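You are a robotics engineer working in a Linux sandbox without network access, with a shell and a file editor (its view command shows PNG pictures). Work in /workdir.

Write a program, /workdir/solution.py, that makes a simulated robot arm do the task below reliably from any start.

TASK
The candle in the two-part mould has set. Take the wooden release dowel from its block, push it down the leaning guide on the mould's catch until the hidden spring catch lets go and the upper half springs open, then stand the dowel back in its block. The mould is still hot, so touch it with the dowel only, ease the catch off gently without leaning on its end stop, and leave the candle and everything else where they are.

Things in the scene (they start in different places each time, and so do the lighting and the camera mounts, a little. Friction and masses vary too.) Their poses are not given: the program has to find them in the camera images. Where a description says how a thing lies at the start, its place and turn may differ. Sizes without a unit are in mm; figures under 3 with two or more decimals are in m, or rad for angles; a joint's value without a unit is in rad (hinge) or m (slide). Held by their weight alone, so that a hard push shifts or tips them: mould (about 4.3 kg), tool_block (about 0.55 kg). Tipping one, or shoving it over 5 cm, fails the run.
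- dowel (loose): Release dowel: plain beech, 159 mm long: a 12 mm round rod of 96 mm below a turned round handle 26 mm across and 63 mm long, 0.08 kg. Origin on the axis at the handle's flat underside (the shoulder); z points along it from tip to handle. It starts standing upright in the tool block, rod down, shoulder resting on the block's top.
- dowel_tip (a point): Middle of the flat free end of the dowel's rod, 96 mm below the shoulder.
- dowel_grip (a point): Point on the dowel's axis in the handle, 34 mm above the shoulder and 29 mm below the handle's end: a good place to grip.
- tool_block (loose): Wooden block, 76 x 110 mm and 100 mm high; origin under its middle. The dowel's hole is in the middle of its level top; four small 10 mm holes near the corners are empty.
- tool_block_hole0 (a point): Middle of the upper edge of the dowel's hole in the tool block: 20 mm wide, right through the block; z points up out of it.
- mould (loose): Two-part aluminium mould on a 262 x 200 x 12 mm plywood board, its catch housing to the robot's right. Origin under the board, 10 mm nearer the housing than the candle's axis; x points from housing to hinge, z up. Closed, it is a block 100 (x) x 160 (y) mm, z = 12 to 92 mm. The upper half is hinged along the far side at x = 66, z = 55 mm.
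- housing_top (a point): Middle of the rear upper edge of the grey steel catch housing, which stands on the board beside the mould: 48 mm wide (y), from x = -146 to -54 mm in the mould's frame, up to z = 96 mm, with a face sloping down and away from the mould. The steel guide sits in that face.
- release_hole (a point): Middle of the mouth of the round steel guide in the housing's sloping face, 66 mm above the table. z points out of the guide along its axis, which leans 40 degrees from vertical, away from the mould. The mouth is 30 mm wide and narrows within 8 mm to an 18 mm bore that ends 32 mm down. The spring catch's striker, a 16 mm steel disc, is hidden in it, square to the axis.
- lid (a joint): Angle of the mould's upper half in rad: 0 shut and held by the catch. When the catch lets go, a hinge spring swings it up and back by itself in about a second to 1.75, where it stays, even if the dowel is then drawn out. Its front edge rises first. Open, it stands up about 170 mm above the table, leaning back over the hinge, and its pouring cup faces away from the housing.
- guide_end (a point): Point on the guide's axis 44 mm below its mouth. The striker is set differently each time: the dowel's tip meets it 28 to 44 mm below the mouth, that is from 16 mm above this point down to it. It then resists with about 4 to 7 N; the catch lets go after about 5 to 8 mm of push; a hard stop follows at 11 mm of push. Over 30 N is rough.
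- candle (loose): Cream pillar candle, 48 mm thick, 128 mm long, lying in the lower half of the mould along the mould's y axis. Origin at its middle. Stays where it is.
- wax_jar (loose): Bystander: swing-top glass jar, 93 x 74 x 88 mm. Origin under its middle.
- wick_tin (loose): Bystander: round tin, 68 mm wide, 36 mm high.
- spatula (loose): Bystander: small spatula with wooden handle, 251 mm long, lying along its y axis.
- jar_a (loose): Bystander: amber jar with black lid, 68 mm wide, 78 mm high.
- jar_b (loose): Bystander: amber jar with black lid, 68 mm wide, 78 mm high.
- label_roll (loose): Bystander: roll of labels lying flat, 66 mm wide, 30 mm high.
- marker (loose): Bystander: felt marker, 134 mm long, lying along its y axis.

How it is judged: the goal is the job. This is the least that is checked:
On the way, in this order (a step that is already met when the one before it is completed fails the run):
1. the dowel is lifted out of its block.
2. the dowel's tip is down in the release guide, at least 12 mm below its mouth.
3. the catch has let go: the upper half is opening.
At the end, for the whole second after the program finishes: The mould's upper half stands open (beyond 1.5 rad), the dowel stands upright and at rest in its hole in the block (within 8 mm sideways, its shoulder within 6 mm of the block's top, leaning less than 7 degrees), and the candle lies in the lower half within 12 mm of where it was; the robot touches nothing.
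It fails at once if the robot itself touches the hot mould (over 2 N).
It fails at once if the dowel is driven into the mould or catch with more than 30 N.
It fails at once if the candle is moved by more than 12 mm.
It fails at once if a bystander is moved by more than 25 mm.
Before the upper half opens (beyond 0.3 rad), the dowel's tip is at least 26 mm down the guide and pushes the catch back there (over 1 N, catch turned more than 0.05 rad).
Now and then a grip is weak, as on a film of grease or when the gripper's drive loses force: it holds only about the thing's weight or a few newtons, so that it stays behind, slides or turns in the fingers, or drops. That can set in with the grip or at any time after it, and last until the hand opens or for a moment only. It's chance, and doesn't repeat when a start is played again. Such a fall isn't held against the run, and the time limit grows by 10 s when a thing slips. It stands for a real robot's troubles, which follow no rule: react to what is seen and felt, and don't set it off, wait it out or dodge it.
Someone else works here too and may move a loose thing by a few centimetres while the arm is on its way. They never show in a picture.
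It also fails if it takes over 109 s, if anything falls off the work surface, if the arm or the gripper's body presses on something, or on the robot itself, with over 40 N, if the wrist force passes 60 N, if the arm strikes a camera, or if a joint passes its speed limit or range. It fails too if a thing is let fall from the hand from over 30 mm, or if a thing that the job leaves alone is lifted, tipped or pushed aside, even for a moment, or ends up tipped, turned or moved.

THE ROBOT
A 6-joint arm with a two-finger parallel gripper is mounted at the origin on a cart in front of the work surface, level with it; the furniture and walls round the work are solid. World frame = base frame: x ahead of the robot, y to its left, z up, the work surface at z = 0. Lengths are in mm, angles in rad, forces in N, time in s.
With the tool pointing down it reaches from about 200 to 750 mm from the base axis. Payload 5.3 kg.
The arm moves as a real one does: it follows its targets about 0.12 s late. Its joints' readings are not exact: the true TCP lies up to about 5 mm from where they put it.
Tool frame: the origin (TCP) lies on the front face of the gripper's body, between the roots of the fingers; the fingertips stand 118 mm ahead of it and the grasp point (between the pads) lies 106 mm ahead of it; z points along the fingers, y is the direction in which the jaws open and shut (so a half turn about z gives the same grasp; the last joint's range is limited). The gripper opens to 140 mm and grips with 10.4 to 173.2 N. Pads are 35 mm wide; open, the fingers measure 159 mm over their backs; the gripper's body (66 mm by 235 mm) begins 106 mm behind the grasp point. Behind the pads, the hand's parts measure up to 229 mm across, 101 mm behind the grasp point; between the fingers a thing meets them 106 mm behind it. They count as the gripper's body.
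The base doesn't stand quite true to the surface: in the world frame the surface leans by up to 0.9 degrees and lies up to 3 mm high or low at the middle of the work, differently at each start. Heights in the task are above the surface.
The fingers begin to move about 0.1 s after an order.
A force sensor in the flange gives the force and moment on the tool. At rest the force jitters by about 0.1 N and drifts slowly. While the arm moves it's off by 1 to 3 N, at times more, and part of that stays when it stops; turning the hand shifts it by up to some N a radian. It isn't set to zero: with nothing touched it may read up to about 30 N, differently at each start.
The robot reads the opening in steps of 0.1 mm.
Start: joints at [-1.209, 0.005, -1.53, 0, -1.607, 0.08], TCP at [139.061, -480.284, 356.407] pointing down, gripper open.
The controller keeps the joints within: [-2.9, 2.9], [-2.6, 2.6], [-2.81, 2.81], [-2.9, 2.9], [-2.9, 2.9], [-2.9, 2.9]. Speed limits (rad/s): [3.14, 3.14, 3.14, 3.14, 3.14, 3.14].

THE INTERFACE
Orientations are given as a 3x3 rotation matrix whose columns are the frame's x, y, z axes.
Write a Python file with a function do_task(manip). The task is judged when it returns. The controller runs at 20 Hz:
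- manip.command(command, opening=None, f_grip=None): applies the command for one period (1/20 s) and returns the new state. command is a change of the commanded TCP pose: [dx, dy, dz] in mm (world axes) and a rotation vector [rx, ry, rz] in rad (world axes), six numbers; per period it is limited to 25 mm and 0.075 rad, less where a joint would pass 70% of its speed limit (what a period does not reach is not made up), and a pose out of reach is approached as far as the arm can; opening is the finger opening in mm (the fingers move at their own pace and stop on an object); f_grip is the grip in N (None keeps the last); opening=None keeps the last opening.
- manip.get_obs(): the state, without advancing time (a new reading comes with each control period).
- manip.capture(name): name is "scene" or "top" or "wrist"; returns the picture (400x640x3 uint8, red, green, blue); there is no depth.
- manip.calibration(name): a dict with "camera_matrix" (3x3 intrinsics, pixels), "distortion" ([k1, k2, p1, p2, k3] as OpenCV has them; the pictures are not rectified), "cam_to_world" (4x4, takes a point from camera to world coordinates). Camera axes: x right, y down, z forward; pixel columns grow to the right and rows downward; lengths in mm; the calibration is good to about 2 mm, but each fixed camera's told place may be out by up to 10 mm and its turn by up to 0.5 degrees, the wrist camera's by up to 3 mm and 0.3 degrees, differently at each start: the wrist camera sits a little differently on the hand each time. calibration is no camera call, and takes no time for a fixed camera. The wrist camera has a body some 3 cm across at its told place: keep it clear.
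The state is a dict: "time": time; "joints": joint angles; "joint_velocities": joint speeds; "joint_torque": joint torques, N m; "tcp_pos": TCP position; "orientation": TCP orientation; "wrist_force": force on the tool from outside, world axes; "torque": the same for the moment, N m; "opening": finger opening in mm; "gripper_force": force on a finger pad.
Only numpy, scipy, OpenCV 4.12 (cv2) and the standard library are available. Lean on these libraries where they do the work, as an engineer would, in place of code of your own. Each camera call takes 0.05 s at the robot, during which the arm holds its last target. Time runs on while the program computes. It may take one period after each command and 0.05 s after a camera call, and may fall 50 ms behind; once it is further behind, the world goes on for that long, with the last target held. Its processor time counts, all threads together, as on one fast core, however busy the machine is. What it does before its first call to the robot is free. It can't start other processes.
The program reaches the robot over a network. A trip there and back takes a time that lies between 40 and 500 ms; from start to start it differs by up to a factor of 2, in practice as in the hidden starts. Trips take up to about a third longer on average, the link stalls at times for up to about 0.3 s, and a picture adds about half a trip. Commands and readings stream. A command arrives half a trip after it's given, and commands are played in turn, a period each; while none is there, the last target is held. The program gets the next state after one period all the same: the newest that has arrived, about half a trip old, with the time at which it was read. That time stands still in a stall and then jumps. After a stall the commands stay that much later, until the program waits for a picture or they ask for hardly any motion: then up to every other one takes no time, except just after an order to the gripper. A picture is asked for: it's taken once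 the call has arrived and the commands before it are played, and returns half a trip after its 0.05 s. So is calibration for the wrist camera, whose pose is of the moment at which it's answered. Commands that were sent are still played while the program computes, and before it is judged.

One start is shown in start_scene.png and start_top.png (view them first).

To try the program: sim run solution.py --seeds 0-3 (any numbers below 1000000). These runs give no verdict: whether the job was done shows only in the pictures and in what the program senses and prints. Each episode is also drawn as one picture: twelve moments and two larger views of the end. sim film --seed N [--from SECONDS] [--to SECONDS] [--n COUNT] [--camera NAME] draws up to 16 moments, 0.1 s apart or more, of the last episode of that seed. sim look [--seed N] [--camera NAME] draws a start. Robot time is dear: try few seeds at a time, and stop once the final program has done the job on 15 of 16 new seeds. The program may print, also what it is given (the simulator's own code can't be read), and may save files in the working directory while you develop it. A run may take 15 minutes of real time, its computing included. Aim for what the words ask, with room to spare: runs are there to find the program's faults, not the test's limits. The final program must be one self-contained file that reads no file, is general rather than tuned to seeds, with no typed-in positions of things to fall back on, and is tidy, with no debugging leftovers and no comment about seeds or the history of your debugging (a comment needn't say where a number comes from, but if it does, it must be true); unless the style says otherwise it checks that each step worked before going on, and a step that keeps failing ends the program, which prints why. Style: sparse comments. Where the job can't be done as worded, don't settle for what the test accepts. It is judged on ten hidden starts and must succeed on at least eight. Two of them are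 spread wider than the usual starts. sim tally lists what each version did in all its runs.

```bash
cd /workdir; ls -la; sim --help; nproc; python3 -c "import cv2,scipy;print(cv2.__version__,scipy.__version__)"
```

View /workdir/start_scene.png

View /workdir/start_top.png

```text
total 764
drwxr-xr-x  3 agent agent   4096 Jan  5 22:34 .
drwxr-xr-x 23 root  root    4096 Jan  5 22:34 ..
drwxr-xr-x  2 agent agent   4096 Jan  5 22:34 pics
-rw-r--r--  1 agent agent 449450 Jan  1  1970 start_scene.png
-rw-r--r--  1 agent agent 317144 Jan  1  1970 start_top.png
usage: sim [-h] {run,look,film,tally} ...

positional arguments:
  {run,look,film,tally}

options:
  -h, --help            show this help message and exit
4
4.12.0 1.16.1
```

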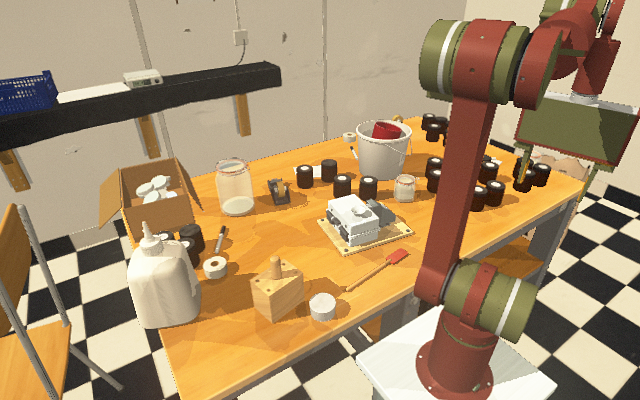

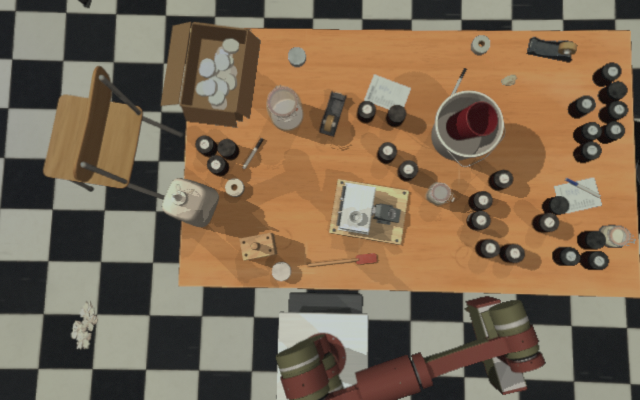

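```bash
cd /workdir; for c in run look film tally; do sim $c --help; done; ls pics; for s in 1 2 3 4 5 6; do sim look --seed $s --camera top; done; sim look --seed 1 --camera wrist; ls pics
```

```text
usage: sim run [-h] [--seeds SEEDS] [--film] program

positional arguments:
  program

options:
  -h, --help     show this help message and exit
  --seeds SEEDS
  --film
usage: sim look [-h] [--seed SEED] [--camera CAMERA]

options:
  -h, --help       show this help message and exit
  --seed SEED
  --camera CAMERA
usage: sim film [-h] [--seed SEED] [--from START] [--to STOP] [--n N]
                [--camera CAMERA]

options:
  -h, --help       show this help message and exit
  --seed SEED
  --from START
  --to STOP
  --n N
  --camera CAMERA
usage: sim tally [-h] [program]

positional arguments:
  program

options:
  -h, --help  show this help message and exit
picture: /workdir/pics/look_1.png
picture: /workdir/pics/look_2.png
picture: /workdir/pics/look_3.png
picture: /workdir/pics/look_4.png
picture: /workdir/pics/look_5.png
picture: /workdir/pics/look_6.png
picture: /workdir/pics/look_7.png
look_1.png
look_2.png
look_3.png
look_4.png
look_5.png
look_6.png
look_7.png
```

```bash
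cd /workdir; python3 -c "
import cv2,numpy as np
I=[cv2.imread(f'pics/look_{i}.png') for i in range(1,8)]
print([i.shape for i in I])
cv2.imwrite('m.png',np.vstack([np.hstack(I[i:i+2]) for i in (0,2,4)]))"
```

View /workdir/m.png

View /workdir/pics/look_7.png

```text
[(400, 640, 3), (400, 640, 3), (400, 640, 3), (400, 640, 3), (400, 640, 3), (400, 640, 3), (400, 640, 3)]
```

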